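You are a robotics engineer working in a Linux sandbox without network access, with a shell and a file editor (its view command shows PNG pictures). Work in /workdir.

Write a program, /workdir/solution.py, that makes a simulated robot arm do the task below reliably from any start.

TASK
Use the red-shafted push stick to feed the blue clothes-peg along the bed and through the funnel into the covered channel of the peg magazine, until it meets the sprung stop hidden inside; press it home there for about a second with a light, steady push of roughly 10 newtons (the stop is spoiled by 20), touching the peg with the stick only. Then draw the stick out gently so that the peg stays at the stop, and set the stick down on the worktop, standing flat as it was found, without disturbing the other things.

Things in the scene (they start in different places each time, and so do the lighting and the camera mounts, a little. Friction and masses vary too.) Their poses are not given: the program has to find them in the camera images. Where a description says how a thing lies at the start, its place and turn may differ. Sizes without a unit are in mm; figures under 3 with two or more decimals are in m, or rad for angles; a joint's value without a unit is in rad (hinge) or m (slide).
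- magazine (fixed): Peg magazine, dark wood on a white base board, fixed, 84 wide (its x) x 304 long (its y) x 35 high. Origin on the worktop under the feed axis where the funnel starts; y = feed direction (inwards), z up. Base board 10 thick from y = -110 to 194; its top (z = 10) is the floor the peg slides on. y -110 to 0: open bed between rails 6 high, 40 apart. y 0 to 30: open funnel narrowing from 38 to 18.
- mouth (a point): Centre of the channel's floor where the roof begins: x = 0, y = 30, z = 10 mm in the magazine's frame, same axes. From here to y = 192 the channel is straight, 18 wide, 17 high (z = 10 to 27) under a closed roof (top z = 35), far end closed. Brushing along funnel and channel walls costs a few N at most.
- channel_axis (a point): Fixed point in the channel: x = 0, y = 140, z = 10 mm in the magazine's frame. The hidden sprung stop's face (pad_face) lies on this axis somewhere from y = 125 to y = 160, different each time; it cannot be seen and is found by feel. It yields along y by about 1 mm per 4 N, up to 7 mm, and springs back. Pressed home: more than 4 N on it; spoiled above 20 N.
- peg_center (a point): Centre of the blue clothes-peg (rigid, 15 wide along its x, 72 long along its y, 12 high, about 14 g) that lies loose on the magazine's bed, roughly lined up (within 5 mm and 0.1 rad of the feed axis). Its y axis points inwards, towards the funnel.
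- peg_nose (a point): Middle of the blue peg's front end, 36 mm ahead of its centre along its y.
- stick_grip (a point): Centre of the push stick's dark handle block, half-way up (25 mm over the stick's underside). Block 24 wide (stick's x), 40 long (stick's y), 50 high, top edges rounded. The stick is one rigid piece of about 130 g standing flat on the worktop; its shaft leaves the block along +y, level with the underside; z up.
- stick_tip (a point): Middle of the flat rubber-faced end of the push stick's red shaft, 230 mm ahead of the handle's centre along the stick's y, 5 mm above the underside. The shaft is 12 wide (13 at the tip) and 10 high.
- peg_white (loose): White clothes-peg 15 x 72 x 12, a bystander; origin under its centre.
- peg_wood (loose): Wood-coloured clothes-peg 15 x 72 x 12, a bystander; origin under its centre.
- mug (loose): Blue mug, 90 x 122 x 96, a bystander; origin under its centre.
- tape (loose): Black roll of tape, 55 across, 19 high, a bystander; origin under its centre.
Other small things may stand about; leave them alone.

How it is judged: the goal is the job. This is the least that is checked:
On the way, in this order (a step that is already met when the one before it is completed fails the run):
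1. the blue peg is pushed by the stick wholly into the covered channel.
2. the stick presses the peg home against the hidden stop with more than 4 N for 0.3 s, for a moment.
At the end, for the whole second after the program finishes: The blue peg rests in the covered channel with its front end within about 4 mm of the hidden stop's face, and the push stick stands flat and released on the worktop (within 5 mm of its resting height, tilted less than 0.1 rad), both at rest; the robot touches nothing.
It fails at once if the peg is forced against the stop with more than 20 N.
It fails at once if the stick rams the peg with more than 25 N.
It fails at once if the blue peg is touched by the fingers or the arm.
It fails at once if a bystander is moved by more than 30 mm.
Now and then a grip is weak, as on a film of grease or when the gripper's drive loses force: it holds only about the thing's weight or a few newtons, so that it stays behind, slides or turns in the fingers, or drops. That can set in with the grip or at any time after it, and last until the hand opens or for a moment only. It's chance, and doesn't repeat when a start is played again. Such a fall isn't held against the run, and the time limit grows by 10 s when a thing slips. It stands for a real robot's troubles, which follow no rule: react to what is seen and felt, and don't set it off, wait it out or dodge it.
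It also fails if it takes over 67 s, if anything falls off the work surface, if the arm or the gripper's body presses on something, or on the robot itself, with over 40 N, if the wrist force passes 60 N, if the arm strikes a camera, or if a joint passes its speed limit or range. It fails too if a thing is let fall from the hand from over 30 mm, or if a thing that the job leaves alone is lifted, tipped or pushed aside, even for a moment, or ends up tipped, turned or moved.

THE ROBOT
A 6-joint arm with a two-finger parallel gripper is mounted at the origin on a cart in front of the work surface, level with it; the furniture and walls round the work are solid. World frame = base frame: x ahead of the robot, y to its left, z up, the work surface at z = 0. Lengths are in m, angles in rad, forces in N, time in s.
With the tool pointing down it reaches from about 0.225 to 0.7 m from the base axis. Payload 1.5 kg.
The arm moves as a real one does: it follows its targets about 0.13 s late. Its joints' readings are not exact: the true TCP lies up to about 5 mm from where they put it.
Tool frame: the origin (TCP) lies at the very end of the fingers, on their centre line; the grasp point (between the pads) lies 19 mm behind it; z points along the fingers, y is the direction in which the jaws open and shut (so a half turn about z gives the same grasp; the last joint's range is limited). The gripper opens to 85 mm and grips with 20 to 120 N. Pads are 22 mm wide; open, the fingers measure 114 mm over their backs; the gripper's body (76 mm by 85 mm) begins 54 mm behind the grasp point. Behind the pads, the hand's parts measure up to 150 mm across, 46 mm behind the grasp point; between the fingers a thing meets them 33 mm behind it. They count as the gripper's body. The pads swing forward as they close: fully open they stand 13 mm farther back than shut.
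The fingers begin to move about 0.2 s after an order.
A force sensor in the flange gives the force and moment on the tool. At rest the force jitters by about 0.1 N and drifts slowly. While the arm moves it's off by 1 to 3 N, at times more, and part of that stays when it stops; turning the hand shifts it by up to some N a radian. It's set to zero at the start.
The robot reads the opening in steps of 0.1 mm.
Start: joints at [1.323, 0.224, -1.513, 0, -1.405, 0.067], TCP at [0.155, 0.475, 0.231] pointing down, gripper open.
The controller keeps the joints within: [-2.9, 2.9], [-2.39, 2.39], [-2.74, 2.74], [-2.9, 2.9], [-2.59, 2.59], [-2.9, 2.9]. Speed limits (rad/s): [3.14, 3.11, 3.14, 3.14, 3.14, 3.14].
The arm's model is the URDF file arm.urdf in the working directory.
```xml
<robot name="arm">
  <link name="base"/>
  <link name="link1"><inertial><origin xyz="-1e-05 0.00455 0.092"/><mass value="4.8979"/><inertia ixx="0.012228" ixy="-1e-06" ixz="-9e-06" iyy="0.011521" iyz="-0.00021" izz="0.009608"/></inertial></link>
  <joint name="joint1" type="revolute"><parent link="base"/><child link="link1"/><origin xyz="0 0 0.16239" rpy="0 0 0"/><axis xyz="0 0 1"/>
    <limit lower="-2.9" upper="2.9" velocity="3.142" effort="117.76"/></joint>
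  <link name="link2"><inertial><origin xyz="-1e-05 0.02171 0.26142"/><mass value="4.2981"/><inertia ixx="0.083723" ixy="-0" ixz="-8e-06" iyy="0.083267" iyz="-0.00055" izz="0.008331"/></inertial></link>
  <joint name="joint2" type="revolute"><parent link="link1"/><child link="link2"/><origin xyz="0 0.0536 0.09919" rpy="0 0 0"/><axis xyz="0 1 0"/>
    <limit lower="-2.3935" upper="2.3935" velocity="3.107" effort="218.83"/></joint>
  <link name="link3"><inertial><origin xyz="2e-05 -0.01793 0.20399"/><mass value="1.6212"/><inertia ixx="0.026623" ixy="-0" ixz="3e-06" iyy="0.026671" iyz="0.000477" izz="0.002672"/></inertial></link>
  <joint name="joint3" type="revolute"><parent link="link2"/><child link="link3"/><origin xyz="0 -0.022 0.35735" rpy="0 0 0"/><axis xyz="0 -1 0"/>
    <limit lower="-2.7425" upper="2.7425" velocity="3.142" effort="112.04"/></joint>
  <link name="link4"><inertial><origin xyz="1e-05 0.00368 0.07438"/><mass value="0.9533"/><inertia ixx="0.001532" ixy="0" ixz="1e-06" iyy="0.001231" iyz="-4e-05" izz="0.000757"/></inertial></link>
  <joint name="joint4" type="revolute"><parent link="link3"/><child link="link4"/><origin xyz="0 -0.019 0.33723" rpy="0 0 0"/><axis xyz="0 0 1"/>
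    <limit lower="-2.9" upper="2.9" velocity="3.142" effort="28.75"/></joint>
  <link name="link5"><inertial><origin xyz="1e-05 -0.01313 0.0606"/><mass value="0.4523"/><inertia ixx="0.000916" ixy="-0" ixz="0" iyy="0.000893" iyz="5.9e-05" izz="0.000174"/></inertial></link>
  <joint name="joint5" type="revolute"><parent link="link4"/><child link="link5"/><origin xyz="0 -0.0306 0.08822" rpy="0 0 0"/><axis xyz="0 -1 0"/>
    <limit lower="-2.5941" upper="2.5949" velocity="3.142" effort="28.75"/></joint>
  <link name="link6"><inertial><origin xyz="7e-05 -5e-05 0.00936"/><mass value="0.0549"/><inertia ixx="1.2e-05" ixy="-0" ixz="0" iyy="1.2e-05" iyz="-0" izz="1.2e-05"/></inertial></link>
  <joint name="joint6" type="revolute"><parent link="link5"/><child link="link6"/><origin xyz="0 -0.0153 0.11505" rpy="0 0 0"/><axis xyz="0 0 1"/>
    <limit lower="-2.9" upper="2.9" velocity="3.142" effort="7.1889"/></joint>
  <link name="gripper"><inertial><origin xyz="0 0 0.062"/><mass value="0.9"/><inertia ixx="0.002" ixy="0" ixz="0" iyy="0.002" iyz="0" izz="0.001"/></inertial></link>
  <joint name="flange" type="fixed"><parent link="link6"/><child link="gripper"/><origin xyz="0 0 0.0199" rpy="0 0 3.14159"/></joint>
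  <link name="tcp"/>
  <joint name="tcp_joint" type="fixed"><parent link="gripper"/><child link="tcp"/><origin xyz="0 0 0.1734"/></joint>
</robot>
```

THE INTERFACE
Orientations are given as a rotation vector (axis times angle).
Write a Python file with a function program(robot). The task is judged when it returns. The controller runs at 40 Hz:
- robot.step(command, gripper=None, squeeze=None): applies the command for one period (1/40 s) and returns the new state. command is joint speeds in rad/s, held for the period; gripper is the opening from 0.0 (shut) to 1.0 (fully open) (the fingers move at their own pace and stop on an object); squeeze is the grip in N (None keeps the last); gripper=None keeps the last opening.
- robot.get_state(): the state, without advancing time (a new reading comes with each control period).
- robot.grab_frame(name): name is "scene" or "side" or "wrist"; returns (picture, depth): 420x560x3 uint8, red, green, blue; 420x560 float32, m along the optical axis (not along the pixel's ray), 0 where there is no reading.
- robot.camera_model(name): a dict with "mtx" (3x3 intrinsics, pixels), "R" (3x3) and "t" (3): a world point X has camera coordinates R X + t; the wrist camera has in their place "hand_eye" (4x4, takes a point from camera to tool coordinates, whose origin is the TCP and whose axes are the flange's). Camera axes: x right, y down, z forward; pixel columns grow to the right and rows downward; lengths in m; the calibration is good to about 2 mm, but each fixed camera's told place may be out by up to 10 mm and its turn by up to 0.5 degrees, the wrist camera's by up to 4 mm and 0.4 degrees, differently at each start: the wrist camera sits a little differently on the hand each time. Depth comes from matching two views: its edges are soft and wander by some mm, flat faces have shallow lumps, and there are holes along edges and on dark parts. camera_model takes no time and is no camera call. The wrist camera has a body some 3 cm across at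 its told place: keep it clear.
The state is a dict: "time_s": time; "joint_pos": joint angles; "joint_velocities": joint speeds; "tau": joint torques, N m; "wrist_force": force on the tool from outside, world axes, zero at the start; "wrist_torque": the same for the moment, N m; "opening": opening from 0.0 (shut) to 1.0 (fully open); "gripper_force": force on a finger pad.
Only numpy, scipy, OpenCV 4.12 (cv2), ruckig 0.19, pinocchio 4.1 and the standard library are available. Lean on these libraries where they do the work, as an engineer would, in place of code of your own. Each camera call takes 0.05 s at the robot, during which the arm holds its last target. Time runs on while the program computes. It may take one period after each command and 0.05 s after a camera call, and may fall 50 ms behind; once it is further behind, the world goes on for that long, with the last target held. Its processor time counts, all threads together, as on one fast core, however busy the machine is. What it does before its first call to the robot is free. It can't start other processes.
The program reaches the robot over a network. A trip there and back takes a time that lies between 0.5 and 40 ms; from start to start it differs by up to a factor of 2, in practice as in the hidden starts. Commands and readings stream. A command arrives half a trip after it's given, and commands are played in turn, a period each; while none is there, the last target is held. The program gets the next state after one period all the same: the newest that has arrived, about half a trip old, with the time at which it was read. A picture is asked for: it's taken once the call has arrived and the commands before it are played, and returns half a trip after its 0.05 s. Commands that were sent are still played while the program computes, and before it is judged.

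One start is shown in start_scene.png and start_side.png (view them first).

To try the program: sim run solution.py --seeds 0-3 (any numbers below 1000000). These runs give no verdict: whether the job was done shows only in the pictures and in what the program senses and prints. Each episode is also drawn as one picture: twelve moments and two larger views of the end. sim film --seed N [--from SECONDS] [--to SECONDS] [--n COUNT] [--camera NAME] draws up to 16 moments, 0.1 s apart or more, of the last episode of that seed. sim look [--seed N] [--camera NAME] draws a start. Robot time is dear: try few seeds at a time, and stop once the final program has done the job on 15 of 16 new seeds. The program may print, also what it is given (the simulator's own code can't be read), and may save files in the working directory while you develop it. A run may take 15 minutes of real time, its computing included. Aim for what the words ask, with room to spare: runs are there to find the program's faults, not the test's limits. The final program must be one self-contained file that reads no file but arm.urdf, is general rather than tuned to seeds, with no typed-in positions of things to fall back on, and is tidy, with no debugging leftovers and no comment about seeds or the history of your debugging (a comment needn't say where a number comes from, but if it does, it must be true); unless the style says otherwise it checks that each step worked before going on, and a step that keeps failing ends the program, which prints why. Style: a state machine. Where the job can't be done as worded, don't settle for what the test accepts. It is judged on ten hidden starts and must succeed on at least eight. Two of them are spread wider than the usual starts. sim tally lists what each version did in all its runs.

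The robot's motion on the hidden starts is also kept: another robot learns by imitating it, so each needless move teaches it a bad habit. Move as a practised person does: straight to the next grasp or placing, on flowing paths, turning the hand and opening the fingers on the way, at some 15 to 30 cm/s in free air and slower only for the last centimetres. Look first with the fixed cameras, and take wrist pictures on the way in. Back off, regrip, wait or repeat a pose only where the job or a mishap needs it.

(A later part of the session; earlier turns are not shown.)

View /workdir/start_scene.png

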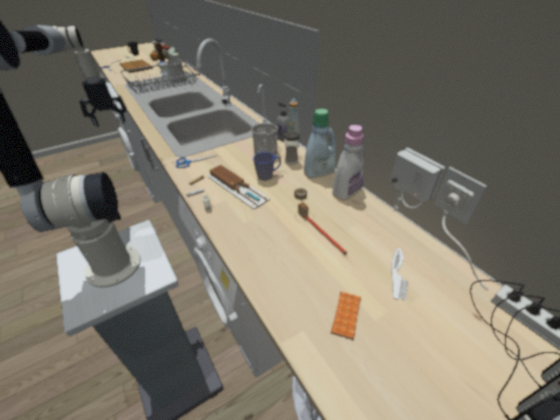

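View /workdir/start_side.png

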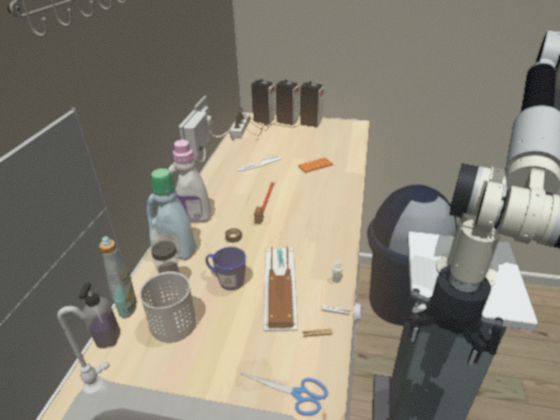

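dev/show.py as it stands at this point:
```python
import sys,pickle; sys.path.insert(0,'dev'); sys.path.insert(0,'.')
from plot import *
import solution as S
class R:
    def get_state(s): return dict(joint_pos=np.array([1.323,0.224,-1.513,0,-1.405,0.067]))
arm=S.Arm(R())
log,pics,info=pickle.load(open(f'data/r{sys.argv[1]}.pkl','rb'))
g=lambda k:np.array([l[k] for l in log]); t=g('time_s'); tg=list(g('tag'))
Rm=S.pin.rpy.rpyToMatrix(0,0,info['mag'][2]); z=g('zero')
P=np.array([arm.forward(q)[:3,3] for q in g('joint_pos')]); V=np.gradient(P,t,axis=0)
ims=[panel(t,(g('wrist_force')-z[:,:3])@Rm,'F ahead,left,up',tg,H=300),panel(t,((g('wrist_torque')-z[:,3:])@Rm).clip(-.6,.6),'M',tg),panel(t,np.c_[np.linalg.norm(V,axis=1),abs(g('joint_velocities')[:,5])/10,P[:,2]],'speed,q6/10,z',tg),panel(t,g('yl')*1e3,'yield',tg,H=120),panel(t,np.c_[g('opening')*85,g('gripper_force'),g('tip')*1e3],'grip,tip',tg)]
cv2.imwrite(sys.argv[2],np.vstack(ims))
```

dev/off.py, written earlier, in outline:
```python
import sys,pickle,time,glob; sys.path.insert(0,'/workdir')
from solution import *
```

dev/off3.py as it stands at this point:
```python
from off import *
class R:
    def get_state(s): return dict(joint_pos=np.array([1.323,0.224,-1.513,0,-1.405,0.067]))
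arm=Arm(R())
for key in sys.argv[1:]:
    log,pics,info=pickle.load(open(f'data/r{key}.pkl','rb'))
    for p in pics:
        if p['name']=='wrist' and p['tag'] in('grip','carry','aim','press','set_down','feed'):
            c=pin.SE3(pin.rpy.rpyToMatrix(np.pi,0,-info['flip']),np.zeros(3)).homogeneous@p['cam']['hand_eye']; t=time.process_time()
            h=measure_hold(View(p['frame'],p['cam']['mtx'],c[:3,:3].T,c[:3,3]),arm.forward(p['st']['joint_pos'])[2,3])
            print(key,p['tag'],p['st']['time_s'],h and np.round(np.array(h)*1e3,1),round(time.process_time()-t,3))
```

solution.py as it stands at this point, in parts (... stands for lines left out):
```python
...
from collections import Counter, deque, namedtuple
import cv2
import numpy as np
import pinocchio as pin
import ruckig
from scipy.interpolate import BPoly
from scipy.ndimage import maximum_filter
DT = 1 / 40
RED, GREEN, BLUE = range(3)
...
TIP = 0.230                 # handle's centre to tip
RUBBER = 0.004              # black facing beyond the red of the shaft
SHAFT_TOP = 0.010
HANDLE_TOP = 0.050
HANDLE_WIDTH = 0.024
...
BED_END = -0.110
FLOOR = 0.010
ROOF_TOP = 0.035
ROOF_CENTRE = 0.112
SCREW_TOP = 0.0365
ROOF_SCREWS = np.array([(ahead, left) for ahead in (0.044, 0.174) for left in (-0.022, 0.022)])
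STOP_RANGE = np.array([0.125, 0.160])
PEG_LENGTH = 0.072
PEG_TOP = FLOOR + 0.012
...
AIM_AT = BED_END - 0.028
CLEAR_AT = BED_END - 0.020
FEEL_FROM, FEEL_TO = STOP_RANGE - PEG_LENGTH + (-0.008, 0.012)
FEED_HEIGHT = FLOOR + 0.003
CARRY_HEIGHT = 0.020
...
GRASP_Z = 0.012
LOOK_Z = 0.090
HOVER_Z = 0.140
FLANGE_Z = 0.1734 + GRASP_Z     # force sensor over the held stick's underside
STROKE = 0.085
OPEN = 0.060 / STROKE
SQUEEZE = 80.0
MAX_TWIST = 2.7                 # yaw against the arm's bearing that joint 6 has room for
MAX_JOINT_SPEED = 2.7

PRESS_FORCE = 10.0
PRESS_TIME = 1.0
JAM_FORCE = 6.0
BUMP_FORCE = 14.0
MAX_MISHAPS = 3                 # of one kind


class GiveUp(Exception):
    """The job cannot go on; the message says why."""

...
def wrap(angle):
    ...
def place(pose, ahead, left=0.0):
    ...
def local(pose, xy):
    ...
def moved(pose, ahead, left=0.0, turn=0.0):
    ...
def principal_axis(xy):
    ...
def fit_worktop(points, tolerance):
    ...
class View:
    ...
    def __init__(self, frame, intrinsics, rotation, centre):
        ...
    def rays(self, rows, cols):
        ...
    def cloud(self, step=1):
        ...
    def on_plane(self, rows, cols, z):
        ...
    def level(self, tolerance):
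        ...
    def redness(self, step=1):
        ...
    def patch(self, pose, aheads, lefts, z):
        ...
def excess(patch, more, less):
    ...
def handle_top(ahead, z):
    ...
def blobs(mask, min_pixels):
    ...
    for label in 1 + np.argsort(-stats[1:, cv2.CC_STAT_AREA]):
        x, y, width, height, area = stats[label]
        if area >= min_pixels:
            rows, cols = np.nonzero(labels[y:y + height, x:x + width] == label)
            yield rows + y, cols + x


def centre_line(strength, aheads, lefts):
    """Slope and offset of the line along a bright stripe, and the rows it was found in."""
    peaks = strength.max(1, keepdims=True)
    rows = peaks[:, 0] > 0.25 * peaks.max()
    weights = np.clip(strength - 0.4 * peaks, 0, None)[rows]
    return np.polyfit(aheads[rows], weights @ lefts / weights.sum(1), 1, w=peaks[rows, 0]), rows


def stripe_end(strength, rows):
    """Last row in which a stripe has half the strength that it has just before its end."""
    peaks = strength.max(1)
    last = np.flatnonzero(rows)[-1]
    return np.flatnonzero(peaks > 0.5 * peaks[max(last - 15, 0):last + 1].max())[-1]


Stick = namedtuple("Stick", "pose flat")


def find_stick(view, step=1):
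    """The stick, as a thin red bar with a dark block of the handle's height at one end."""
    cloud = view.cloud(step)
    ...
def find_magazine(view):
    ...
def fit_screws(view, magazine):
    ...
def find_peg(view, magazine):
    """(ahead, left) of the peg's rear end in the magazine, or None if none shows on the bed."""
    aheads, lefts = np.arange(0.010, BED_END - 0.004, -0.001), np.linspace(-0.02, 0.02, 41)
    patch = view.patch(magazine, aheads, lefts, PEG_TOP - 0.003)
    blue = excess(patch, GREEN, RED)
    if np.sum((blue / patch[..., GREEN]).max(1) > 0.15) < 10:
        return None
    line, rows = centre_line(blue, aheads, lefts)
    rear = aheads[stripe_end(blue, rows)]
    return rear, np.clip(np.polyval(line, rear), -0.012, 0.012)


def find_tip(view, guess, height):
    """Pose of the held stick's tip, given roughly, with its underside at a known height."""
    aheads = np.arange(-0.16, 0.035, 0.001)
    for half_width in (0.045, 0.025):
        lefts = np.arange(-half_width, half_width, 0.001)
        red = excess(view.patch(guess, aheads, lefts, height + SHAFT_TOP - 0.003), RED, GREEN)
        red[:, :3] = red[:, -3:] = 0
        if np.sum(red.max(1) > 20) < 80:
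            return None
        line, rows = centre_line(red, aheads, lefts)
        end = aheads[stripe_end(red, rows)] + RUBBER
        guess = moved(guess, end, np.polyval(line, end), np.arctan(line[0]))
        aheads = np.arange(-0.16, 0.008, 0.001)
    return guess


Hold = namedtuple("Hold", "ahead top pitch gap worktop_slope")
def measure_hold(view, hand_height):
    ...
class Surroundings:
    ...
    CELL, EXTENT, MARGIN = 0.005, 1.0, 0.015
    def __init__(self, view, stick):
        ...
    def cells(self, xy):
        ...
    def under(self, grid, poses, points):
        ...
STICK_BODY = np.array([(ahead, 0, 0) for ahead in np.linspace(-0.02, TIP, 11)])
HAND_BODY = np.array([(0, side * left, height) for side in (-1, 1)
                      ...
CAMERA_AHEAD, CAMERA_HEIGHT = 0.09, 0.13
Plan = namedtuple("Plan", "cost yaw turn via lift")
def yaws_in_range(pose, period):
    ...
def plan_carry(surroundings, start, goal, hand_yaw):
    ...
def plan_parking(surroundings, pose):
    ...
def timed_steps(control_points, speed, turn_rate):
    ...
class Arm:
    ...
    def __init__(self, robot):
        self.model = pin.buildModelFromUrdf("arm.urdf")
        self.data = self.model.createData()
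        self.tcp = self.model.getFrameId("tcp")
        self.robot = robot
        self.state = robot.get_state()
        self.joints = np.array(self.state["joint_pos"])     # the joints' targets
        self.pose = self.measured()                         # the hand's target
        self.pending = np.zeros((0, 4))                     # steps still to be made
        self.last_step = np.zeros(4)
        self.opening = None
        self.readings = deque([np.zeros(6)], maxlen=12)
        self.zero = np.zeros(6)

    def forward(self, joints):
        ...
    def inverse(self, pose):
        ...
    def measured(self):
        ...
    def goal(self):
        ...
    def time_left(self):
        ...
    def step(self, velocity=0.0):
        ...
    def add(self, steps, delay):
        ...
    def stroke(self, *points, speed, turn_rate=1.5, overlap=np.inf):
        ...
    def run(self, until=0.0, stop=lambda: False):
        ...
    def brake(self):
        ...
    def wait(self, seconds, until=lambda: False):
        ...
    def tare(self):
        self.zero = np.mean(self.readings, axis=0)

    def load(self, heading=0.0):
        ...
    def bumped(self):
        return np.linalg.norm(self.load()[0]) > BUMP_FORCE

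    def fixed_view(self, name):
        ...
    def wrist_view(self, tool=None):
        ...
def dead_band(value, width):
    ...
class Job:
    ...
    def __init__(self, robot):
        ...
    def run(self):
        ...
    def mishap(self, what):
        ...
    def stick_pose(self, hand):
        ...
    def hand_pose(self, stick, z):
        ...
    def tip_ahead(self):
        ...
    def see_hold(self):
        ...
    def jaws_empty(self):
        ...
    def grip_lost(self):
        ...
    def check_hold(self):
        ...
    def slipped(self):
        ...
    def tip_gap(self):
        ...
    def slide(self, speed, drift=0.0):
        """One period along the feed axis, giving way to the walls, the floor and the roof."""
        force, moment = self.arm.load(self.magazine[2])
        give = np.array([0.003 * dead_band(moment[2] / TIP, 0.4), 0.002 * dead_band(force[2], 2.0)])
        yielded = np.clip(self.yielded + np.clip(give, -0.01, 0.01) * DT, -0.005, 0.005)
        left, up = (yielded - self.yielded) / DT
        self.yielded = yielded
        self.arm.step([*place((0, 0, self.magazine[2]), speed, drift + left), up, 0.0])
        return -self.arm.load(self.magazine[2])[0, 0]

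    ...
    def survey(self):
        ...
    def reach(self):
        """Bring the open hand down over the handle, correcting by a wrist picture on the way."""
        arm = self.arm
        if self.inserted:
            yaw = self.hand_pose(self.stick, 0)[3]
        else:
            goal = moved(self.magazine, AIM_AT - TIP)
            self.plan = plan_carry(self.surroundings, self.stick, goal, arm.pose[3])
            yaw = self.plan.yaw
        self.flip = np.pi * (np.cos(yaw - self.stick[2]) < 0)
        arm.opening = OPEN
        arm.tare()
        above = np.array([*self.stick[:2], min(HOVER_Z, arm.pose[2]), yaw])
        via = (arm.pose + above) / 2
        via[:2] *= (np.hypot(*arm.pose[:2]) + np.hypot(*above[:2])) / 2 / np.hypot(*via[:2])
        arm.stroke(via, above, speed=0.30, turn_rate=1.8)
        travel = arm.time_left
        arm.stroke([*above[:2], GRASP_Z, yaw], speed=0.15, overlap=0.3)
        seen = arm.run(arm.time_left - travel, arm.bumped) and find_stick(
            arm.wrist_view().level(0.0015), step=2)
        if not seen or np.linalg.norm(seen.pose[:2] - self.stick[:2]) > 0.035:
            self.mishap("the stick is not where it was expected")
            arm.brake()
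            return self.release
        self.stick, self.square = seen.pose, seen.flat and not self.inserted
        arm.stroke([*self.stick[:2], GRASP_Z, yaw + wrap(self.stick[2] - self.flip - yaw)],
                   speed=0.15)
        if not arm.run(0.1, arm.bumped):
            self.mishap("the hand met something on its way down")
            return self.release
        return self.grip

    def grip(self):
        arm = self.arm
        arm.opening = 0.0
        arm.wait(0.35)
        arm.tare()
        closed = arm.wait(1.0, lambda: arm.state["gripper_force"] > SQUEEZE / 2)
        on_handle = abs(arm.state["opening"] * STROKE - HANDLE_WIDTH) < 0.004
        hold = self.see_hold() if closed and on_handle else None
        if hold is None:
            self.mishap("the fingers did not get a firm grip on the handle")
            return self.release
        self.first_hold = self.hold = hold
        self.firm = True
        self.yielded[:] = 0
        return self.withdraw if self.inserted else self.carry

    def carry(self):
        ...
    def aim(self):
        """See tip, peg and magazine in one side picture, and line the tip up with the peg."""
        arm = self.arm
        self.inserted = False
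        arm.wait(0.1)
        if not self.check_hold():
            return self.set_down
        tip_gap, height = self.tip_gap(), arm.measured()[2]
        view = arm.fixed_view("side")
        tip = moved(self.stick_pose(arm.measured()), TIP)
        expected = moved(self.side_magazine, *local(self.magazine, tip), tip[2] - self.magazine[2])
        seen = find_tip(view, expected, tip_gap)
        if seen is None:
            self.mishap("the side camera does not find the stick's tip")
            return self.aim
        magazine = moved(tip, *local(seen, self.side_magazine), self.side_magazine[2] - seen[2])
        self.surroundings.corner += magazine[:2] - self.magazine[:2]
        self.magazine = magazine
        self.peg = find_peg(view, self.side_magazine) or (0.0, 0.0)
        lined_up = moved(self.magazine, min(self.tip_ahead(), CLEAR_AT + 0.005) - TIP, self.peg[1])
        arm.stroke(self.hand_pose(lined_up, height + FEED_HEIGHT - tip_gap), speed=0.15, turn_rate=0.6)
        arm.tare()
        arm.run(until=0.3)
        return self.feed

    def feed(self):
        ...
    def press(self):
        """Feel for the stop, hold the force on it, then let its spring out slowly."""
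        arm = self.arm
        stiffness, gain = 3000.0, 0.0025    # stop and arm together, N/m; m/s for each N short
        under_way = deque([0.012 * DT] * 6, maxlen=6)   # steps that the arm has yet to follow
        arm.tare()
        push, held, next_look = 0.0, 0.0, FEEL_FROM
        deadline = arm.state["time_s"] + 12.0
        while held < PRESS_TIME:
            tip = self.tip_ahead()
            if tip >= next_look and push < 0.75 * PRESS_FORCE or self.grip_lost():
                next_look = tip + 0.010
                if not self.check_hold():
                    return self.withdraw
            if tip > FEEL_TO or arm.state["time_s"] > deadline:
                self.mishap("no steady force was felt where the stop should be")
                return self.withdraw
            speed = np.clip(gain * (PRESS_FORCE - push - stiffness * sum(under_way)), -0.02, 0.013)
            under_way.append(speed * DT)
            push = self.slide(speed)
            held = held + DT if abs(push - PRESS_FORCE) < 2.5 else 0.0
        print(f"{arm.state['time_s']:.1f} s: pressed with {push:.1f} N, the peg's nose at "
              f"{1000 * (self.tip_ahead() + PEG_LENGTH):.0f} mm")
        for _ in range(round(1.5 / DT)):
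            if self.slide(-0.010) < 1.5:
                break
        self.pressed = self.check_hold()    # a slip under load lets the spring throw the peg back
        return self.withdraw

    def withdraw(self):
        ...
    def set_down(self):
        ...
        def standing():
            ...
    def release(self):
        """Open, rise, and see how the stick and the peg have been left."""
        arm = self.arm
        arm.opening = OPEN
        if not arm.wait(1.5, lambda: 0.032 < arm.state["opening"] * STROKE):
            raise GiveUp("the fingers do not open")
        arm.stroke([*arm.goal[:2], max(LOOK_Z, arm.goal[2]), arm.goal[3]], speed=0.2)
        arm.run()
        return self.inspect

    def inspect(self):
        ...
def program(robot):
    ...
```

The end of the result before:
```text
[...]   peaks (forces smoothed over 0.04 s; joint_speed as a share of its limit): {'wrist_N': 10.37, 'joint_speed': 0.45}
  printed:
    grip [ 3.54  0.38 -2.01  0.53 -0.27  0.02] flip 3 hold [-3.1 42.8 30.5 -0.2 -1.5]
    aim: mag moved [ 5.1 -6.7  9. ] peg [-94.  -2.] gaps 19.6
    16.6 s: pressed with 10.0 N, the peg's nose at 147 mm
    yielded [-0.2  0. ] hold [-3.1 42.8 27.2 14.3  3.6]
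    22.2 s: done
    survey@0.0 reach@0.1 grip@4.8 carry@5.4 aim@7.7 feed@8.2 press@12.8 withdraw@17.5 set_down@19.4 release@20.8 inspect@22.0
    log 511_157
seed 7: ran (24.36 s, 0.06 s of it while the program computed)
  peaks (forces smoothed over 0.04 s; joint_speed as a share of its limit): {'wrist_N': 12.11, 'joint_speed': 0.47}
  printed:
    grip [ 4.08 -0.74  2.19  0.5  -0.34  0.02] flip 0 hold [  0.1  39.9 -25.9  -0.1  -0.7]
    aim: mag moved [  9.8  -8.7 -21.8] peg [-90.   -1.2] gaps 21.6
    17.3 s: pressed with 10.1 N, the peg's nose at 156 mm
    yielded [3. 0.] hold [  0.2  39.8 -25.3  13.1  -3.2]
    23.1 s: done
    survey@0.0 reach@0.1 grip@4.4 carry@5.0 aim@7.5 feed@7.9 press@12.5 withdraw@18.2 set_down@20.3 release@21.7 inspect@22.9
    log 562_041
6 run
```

```bash
cd /workdir; python dev/show.py 481_029 m0.png 2>/dev/null; python dev/show.py 562_041 m1.png 2>/dev/null; cat > dev/off4.py <<'E'
from off import *
class R:
    def get_state(s): return dict(joint_pos=np.array([1.323,0.224,-1.513,0,-1.405,0.067]))
arm=Arm(R())
for key in sys.argv[1:]:
    log,pics,info=pickle.load(open(f'data/r{key}.pkl','rb'))
    ps=[p for p in pics if p['tag']=='aim' and p['name']=='side'][-1]; v=fv(ps['frame'],ps['cam']); T=arm.forward(ps['st']['joint_pos']); yaw=np.arctan2(T[1,0],T[0,0])+info['flip']
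    m=fit_screws(v,info['side']); tip=find_tip(v,moved(m,-0.14),0.02)
    sc=[p for p in pics if p['name']=='scene'][0]; sd=[p for p in pics if p['name']=='side'][0]
    w=[p for p in pics if p['name']=='wrist'][0]; c=arm.forward(w['st']['joint_pos'])@w['cam']['hand_eye']
    s0=[find_stick(fv(x['frame'],x['cam'])).pose[2] for x in(sc,sd)]; sw=find_stick(View(w['frame'],w['cam']['mtx'],c[:3,:3].T,c[:3,3]).level(.0015),2).pose[2]
    print(key,'flip',round(info['flip']),'mag again',np.round(1e3*(m-info['side']),1),'side stick - hand yaw',round(1e3*wrap(tip[2]-yaw),1),'scene,side - wrist',np.round(1e3*wrap(np.array(s0)-sw),1))
    if info['flip']: continue
    for p in pics:
        if p['name']=='wrist' and p['tag'] in('grip','aim','press'):
            c=pin.SE3(pin.rpy.rpyToMatrix(np.pi,0,0),np.zeros(3)).homogeneous@p['cam']['hand_eye']; v=View(p['frame'],p['cam']['mtx'],c[:3,:3].T,c[:3,3]); h=measure_hold(v,arm.forward(p['st']['joint_pos'])[2,3])
            o=np.zeros(3); ah=np.linspace(.035,.095,40); lf=np.linspace(-.02,.02,161)
            l=centre_line(excess(v.patch(o,ah,lf,h.top-0.04),0,1),ah,lf)[0]; out=[l[0],np.polyval(l,.08)]
            if p['tag']=='press':
                zb=h.top-0.05-h.gap; C=v.cloud(); k=(abs(C[...,2]-zb-0.01)<0.002)&(abs(C[...,1])>0.027)&(C[...,0]>0.02); e=np.quantile(C[k][:,0],0.01)
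                ah=np.linspace(e+.012,.098,30); rl=[]
                for s in(-1,1):
                    lf=s*0.0225+np.polyval(l,.08)+np.linspace(-.009,.009,73); q=v.patch(o,ah,lf,zb+0.015); q=excess(q,0,2)/q[...,2]; rl.append(centre_line(q,ah,lf)[0])
                r=np.mean(rl,0); i=np.argmin([abs(x['time_s']-p['st']['time_s']) for x in log]); T=arm.forward(p['st']['joint_pos'])
                est=local(info['mag'],T[:2,3]+.23*T[:2,0])
                out+=[r[0],np.polyval(r,.08)-np.polyval(l,.08),h.ahead+.23-e-.11,*est]
            print('    ',p['tag'],np.round(np.array(out)*1e3,1))
E
python dev/off4.py 472_101 500_020 481_029 560_075 535_027 479_105 511_157 562_041
```

View /workdir/m0.png

View /workdir/m1.png

```text
472_101 flip 0 mag again [ 0.7  0.4 -0.9] side stick - hand yaw 5.0 scene,side - wrist [-13.3  -1.3]
     grip [ 2. -1.]
     aim [ 1.7 -1. ]
     press [  0.6  -1.  185.2  -1.3  48.   44.1  -0.2]
     press [-2.4 -1.  35.8  0.6 58.5 54.7  0.1]
     press [-1.5 -1.  43.2  1.7 68.6 65.  -0.8]
     press [ 0.4 -1.  -8.5  2.  77.9 74.9 -0.7]
     press [ 1.1 -1.1 12.   1.9 87.1 83.5  0.2]
500_020 flip 3 mag again [ 1.6 -0.5  3. ] side stick - hand yaw -4.6 scene,side - wrist [15.6 -1.2]
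481_029 flip 3 mag again [-0.1 -0.   0.6] side stick - hand yaw -2.3 scene,side - wrist [-6.3 -6.4]
560_075 flip 0 mag again [-2.   0.1 -3. ] side stick - hand yaw 12.0 scene,side - wrist [-0.3  7.6]
     grip [9.  0.2]
     aim [9.4 0.2]
     press [  10.3    0.3 -110.     4.6   50.9   43.9    1.2]
     press [10.4  0.3 26.9  4.1 60.9 54.5  1.4]
     press [12.2  0.4 60.6  3.7 71.5 64.9  1.4]
     press [ 11.8   0.4 -60.8   1.6  80.5  74.3   1.3]
     press [  8.7   0.1 -20.5   3.3  79.   71.7   2.6]
535_027 flip 3 mag again [ 0.1 -0.4 -0.5] side stick - hand yaw 11.5 scene,side - wrist [-2.5 -3. ]
479_105 flip 3 mag again [-0.2  0.  -0.1] side stick - hand yaw 1.2 scene,side - wrist [10.1  4.8]
511_157 flip 3 mag again [-0.9  0.1 -1. ] side stick - hand yaw -9.0 scene,side - wrist [ 7.7 -1.3]
562_041 flip 0 mag again [-0.4 -0.   0.4] side stick - hand yaw 21.5 scene,side - wrist [ 1.7 10.2]
     grip [9.9 1.7]
     aim [-8.7  2.3]
     press [11.1  1.3 57.   1.  49.8 44.   1.9]
     press [11.9  1.2 65.1  1.2 59.6 54.2  2. ]
     press [ 8.1  1.2 27.3  1.1 69.8 64.7  2.1]
     press [11.   1.5 17.4  1.6 79.4 74.7  1.9]
     press [10.9  1.5 18.8  1.  84.4 78.5  3.2]
```

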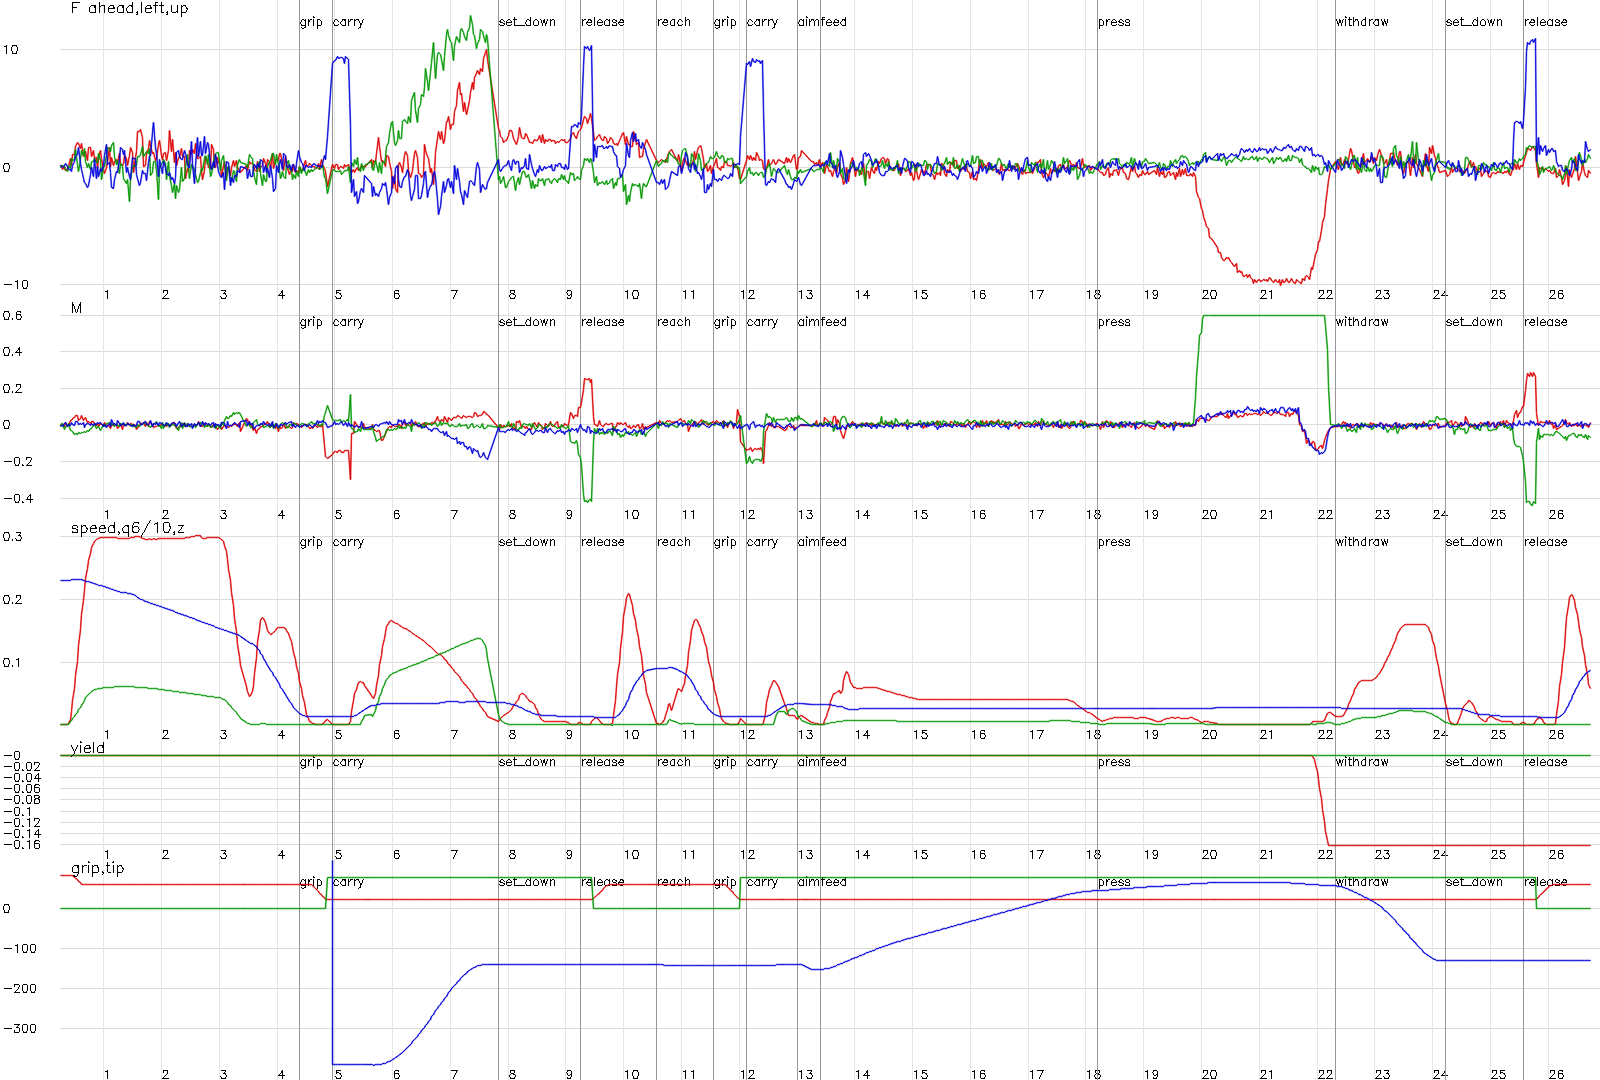

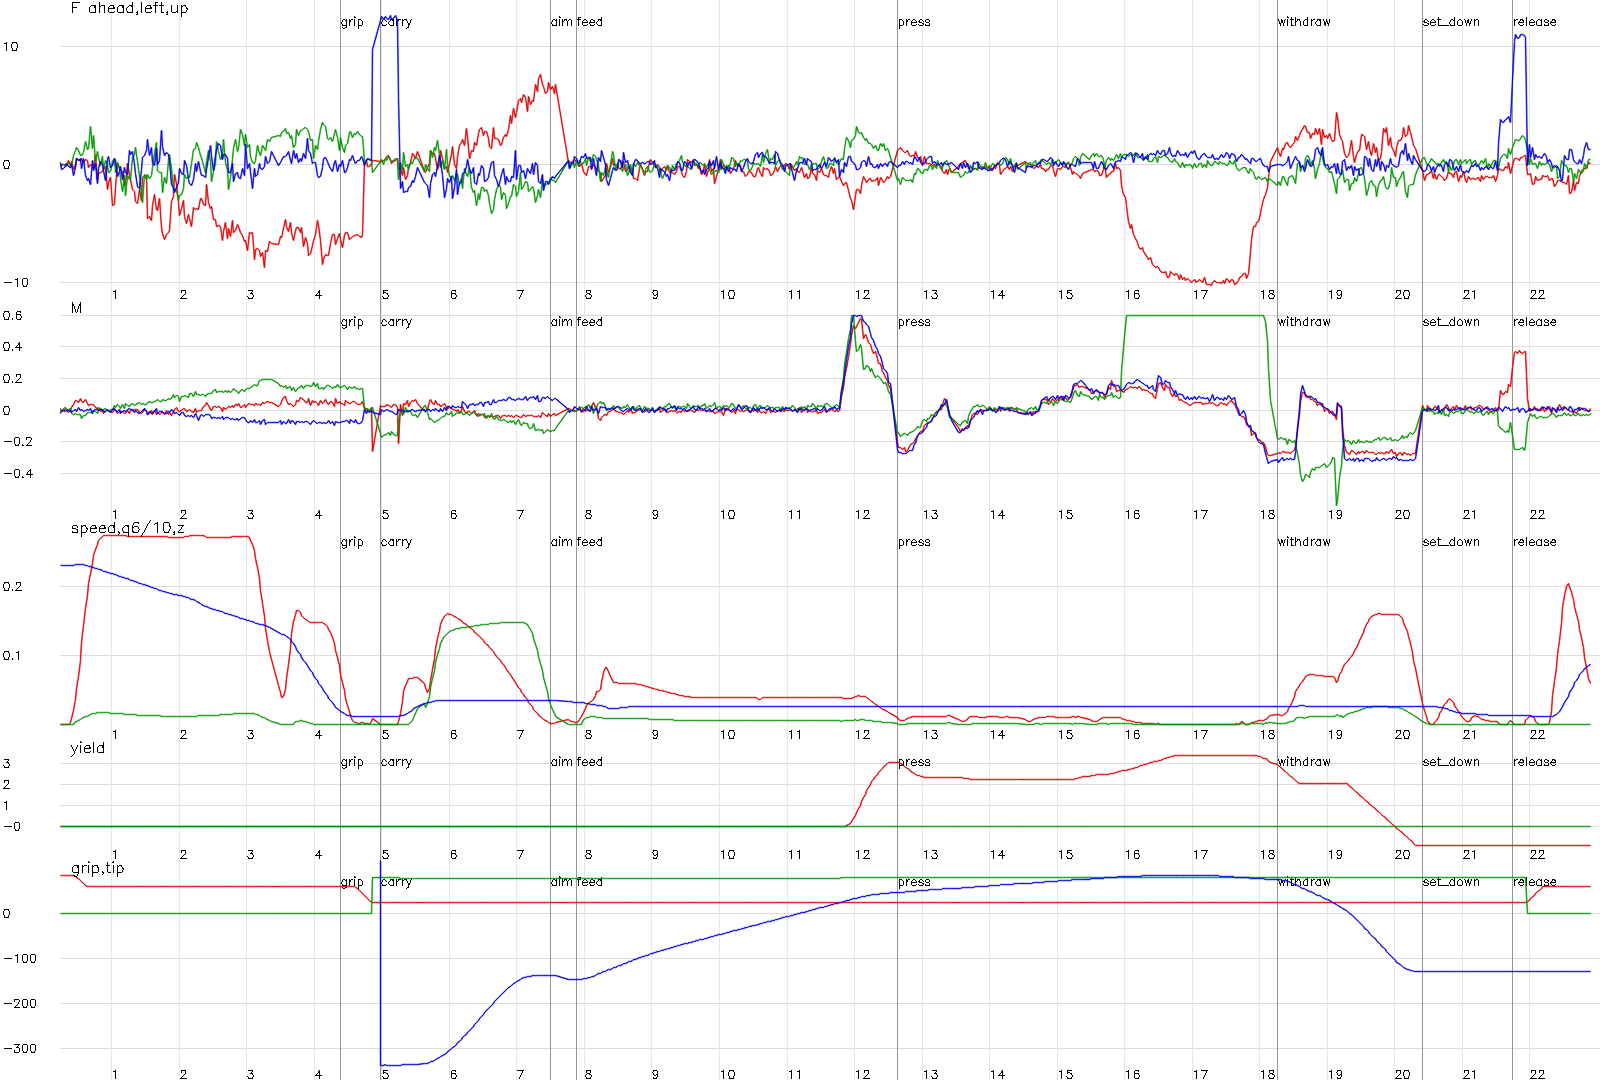

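```bash
cd /workdir; python - <<'E'
s=open('solution.py').read()
def rep(a,b):
    global s
    assert s.count(a)==1,a
    s=s.replace(a,b)
def between(a,b): 
    i=s.index(a); return s[i:s.index(b,i)]
rep(between("def find_tip","Hold = "),'''def find_tip(view, guess, height):
    """xy of the held stick's tip, given its rough pose and the height of its underside."""
    aheads, lefts = np.arange(-0.12, 0.035, 0.001), np.arange(-0.04, 0.04, 0.001)
    top, body = (excess(view.patch(guess, aheads, lefts, height + z), RED, GREEN)
                 for z in (SHAFT_TOP, SHAFT_TOP - 0.003))
    if np.sum(body.max(1) > 20) < 60:
        return None
    end = aheads[stripe_end(top)] + RUBBER
    return place(guess, end, np.polyval(centre_line(body, aheads, lefts), end))


''')
rep(between("def centre_line","Stick = "),'''def centre_line(strength, aheads, lefts):
    """Slope and offset of the line along a bright stripe in a patch."""
    peaks = strength.max(1, keepdims=True)
    rows = peaks[:, 0] > 0.25 * peaks.max()
    weights = np.clip(strength - 0.4 * peaks, 0, None)[rows]
    return np.polyfit(aheads[rows], weights @ lefts / weights.sum(1), 1, w=peaks[rows, 0])


def stripe_end(strength):
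    """Last row in which a stripe has half the strength that it has just before its end."""
    peaks = strength.max(1)
    last = np.flatnonzero(peaks > 0.25 * peaks.max())[-1]
    return np.flatnonzero(peaks > 0.5 * peaks[max(last - 15, 0):last + 1].max())[-1]


''')
rep('''    line, rows = centre_line(blue, aheads, lefts)
    rear = aheads[stripe_end(blue, rows)]
    return rear, np.clip(np.polyval(line, rear), -0.012, 0.012)''','''    rear = aheads[stripe_end(blue)]
    return rear, np.clip(np.polyval(centre_line(blue, aheads, lefts), rear), -0.012, 0.012)''')
rep('''        magazine = moved(tip, *local(seen, self.side_magazine), self.side_magazine[2] - seen[2])
        self.surroundings.corner += magazine[:2] - self.magazine[:2]
        self.magazine = magazine
''','''        error = expected[:2] - seen
        self.magazine = self.magazine + (*error, 0)
        self.surroundings.corner += error
''')
rep("        expected = moved(self.side_magazine, *local(self.magazine, tip), tip[2] - self.magazine[2])\n","        expected = tip + self.side_magazine - self.magazine\n")
rep("self.readings = deque([np.zeros(6)], maxlen=12)","self.readings = deque([np.zeros(6)] * 16, maxlen=16)")
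rep("self.zero = np.mean(self.readings, axis=0)","self.zero = np.mean(list(self.readings)[-8:], axis=0)")
rep('''        return np.linalg.norm(self.load()[0]) > BUMP_FORCE
''','''        """True on a sudden rise of force; the reading itself wanders far as the hand turns."""
        forces = np.array(self.readings)[:, :3]
        now, before = forces[-3:].mean(0), forces[:6].mean(0)
        return np.linalg.norm(now - before) > BUMP_FORCE and now[2] - before[2] > -BUMP_FORCE / 2

    def follow_drift(self):
        """Let the force's zero follow its reading while the steadier moment shows no contact."""
        force, moment = self.load()
        if np.linalg.norm(moment) < 0.12:
            self.zero[:3] += force * DT / 0.4
''')
rep("BUMP_FORCE = 14.0","BUMP_FORCE = 10.0")
rep('''        force, moment = self.arm.load(self.magazine[2])
        give''','''        self.arm.follow_drift()
        force, moment = self.arm.load(self.magazine[2])
        give''')
rep('''        arm.tare()
        push, held''','''        push, held''')
rep('''        arm.tare()
        arm.run(until=0.3)
''','''        arm.run(until=0.3)
        arm.tare()
''')
rep("        arm.opening = OPEN\n        arm.tare()\n","        arm.opening = OPEN\n")
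open('solution.py','w').write(s)
E
sed -i 's/m=fit_screws(v,info\[.side.\]); tip=.*/pass/; /mag again/d; /s0=\[/d; s/out=\[l\[0\],np.polyval(l,.08)\]/out=[]/; s/,ah,lf)\[0\]/,ah,lf)/g; s/out+=\[r\[0\],/out+=[/; s/in(.grip.,.aim.,.press.)/=="press"/; s/print(.    .,p/print(key,p/' dev/off4.py; sim run dev/run.py --seeds 1,2,7,8,9,10 | grep -v drawn
```

```text
seed 1: ran (23.32 s, 0.07 s of it while the program computed)
  peaks (forces smoothed over 0.04 s; joint_speed as a share of its limit): {'wrist_N': 9.91, 'joint_speed': 0.44}
  printed:
    grip [ 4.    1.27 -2.64  0.54 -0.34  0.02] flip 3 hold [-3.7 40.1 21.8 -0.1 -0.3]
    aim: mag moved [12.  -5.7  0. ] peg [-96.   -1.5] gaps 22.2
    16.4 s: pressed with 10.0 N, the peg's nose at 143 mm
    yielded [0.3 0. ] hold [-3.9 40.1 29.8 15.5  3.6]
    22.0 s: done
    survey@0.0 reach@0.1 grip@4.4 carry@4.9 aim@7.8 feed@8.2 press@12.9 withdraw@17.4 set_down@19.3 release@20.7 inspect@21.9
    log 481_029
seed 2: ran (22.88 s, 0.07 s of it while the program computed)
  peaks (forces smoothed over 0.04 s; joint_speed as a share of its limit): {'wrist_N': 11.36, 'joint_speed': 0.47}
  printed:
    grip [ 2.96  0.18  1.22  0.49 -0.31  0.02] flip 0 hold [  3.2  38.5 -24.9  -0.    3.5]
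    aim: mag moved [-1.  -6.5  0. ] peg [-86.    4.9] gaps 21.8
    16.0 s: pressed with 9.7 N, the peg's nose at 154 mm
    yielded [0.8 0. ] hold [  3.3  38.5 -25.3  12.9   2.2]
    21.6 s: done
    survey@0.0 reach@0.1 grip@4.4 carry@5.0 aim@6.7 feed@7.0 press@11.6 withdraw@16.9 set_down@18.9 release@20.3 inspect@21.4
    log 560_075
seed 7: ran (24.8 s, 0.07 s of it while the program computed)
  peaks (forces smoothed over 0.04 s; joint_speed as a share of its limit): {'wrist_N': 12.53, 'joint_speed': 0.47}
  printed:
    grip [ 4.08 -0.74  2.19  0.5  -0.34  0.02] flip 0 hold [  0.2  39.9 -25.1  -0.1  -0.8]
    aim: mag moved [ 6.  -3.6  0. ] peg [-91.   -2.4] gaps 21.7
    17.7 s: pressed with 9.9 N, the peg's nose at 160 mm
    yielded [-0.1  0. ] hold [  0.2  39.8 -23.1  13.1  -2.1]
    23.5 s: done
    survey@0.0 reach@0.1 grip@4.4 carry@5.0 aim@7.5 feed@7.9 press@12.5 withdraw@18.7 set_down@20.8 release@22.2 inspect@23.3
    log 562_041
seed 8: ran (23.62 s, 0.07 s of it while the program computed)
  peaks (forces smoothed over 0.04 s; joint_speed as a share of its limit): {'wrist_N': 10.13, 'joint_speed': 0.45}
  printed:
    grip [ 4.59 -1.19  2.89  0.57 -0.36  0.02] flip 0 hold [ -0.1  39.7 -20.    0.   -0.5]
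    aim: mag moved [12.  -6.3  0. ] peg [-91.    5.5] gaps 21.0
    16.7 s: pressed with 9.9 N, the peg's nose at 142 mm
    yielded [1. 0.] hold [ -0.1  39.7 -22.9  15.5   1. ]
    22.3 s: done
    survey@0.0 reach@0.1 grip@4.6 carry@5.2 aim@8.2 feed@8.5 press@13.2 withdraw@17.8 set_down@19.6 release@21.0 inspect@22.2
    log 589_040
seed 9: ran (29.79 s, 0.12 s of it while the program computed)
  peaks (forces smoothed over 0.04 s; joint_speed as a share of its limit): {'wrist_N': 10.56, 'joint_speed': 0.42}
  printed:
    grip [ 4.37  1.9  -3.34  0.52 -0.23  0.02] flip 3 hold [-3.7 39.9 18.7 -0.1 -3.6]
    8.1 s: the stick slipped in the fingers
    grip [ 1.62 -1.44 -0.    0.5  -0.32  0.02] flip 3 hold [-0.5 40.  19.2  0.  -4.4]
    aim: mag moved [ 2.  -2.3  0. ] peg [-89.    4.6] gaps 18.8
    22.7 s: pressed with 10.0 N, the peg's nose at 163 mm
    yielded [-0.6  0. ] hold [-0.7 40.1 16.  14.5 -0.8]
    28.4 s: done
    survey@0.0 reach@0.1 grip@4.2 carry@4.8 aim@7.9 set_down@8.1 release@9.1 inspect@10.2 reach@10.4 grip@11.3 carry@11.9 aim@12.6 feed@12.9 press@17.4 withdraw@23.6 set_down@25.8 release@27.1 inspect@28.3
    log 467_058
seed 10: ran (21.49 s, 0.07 s of it while the program computed)
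  peaks (forces smoothed over 0.04 s; joint_speed as a share of its limit): {'wrist_N': 11.55, 'joint_speed': 0.45}
  printed:
    grip [ 3.77  0.8  -2.53  0.5  -0.21  0.02] flip 3 hold [-2.6 37.3 20.4 -0.2 -2.2]
    aim: mag moved [ 5.  -1.4  0. ] peg [-83.  -0.] gaps 20.2
    14.8 s: pressed with 10.0 N, the peg's nose at 133 mm
    yielded [0.3 0. ] hold [-2.7 37.3 18.7 14.1  0.9]
    20.2 s: done
    survey@0.0 reach@0.1 grip@4.2 carry@4.7 aim@7.4 feed@7.7 press@12.3 withdraw@15.8 set_down@17.5 release@18.9 inspect@20.1
    log 574_168
6 run
```

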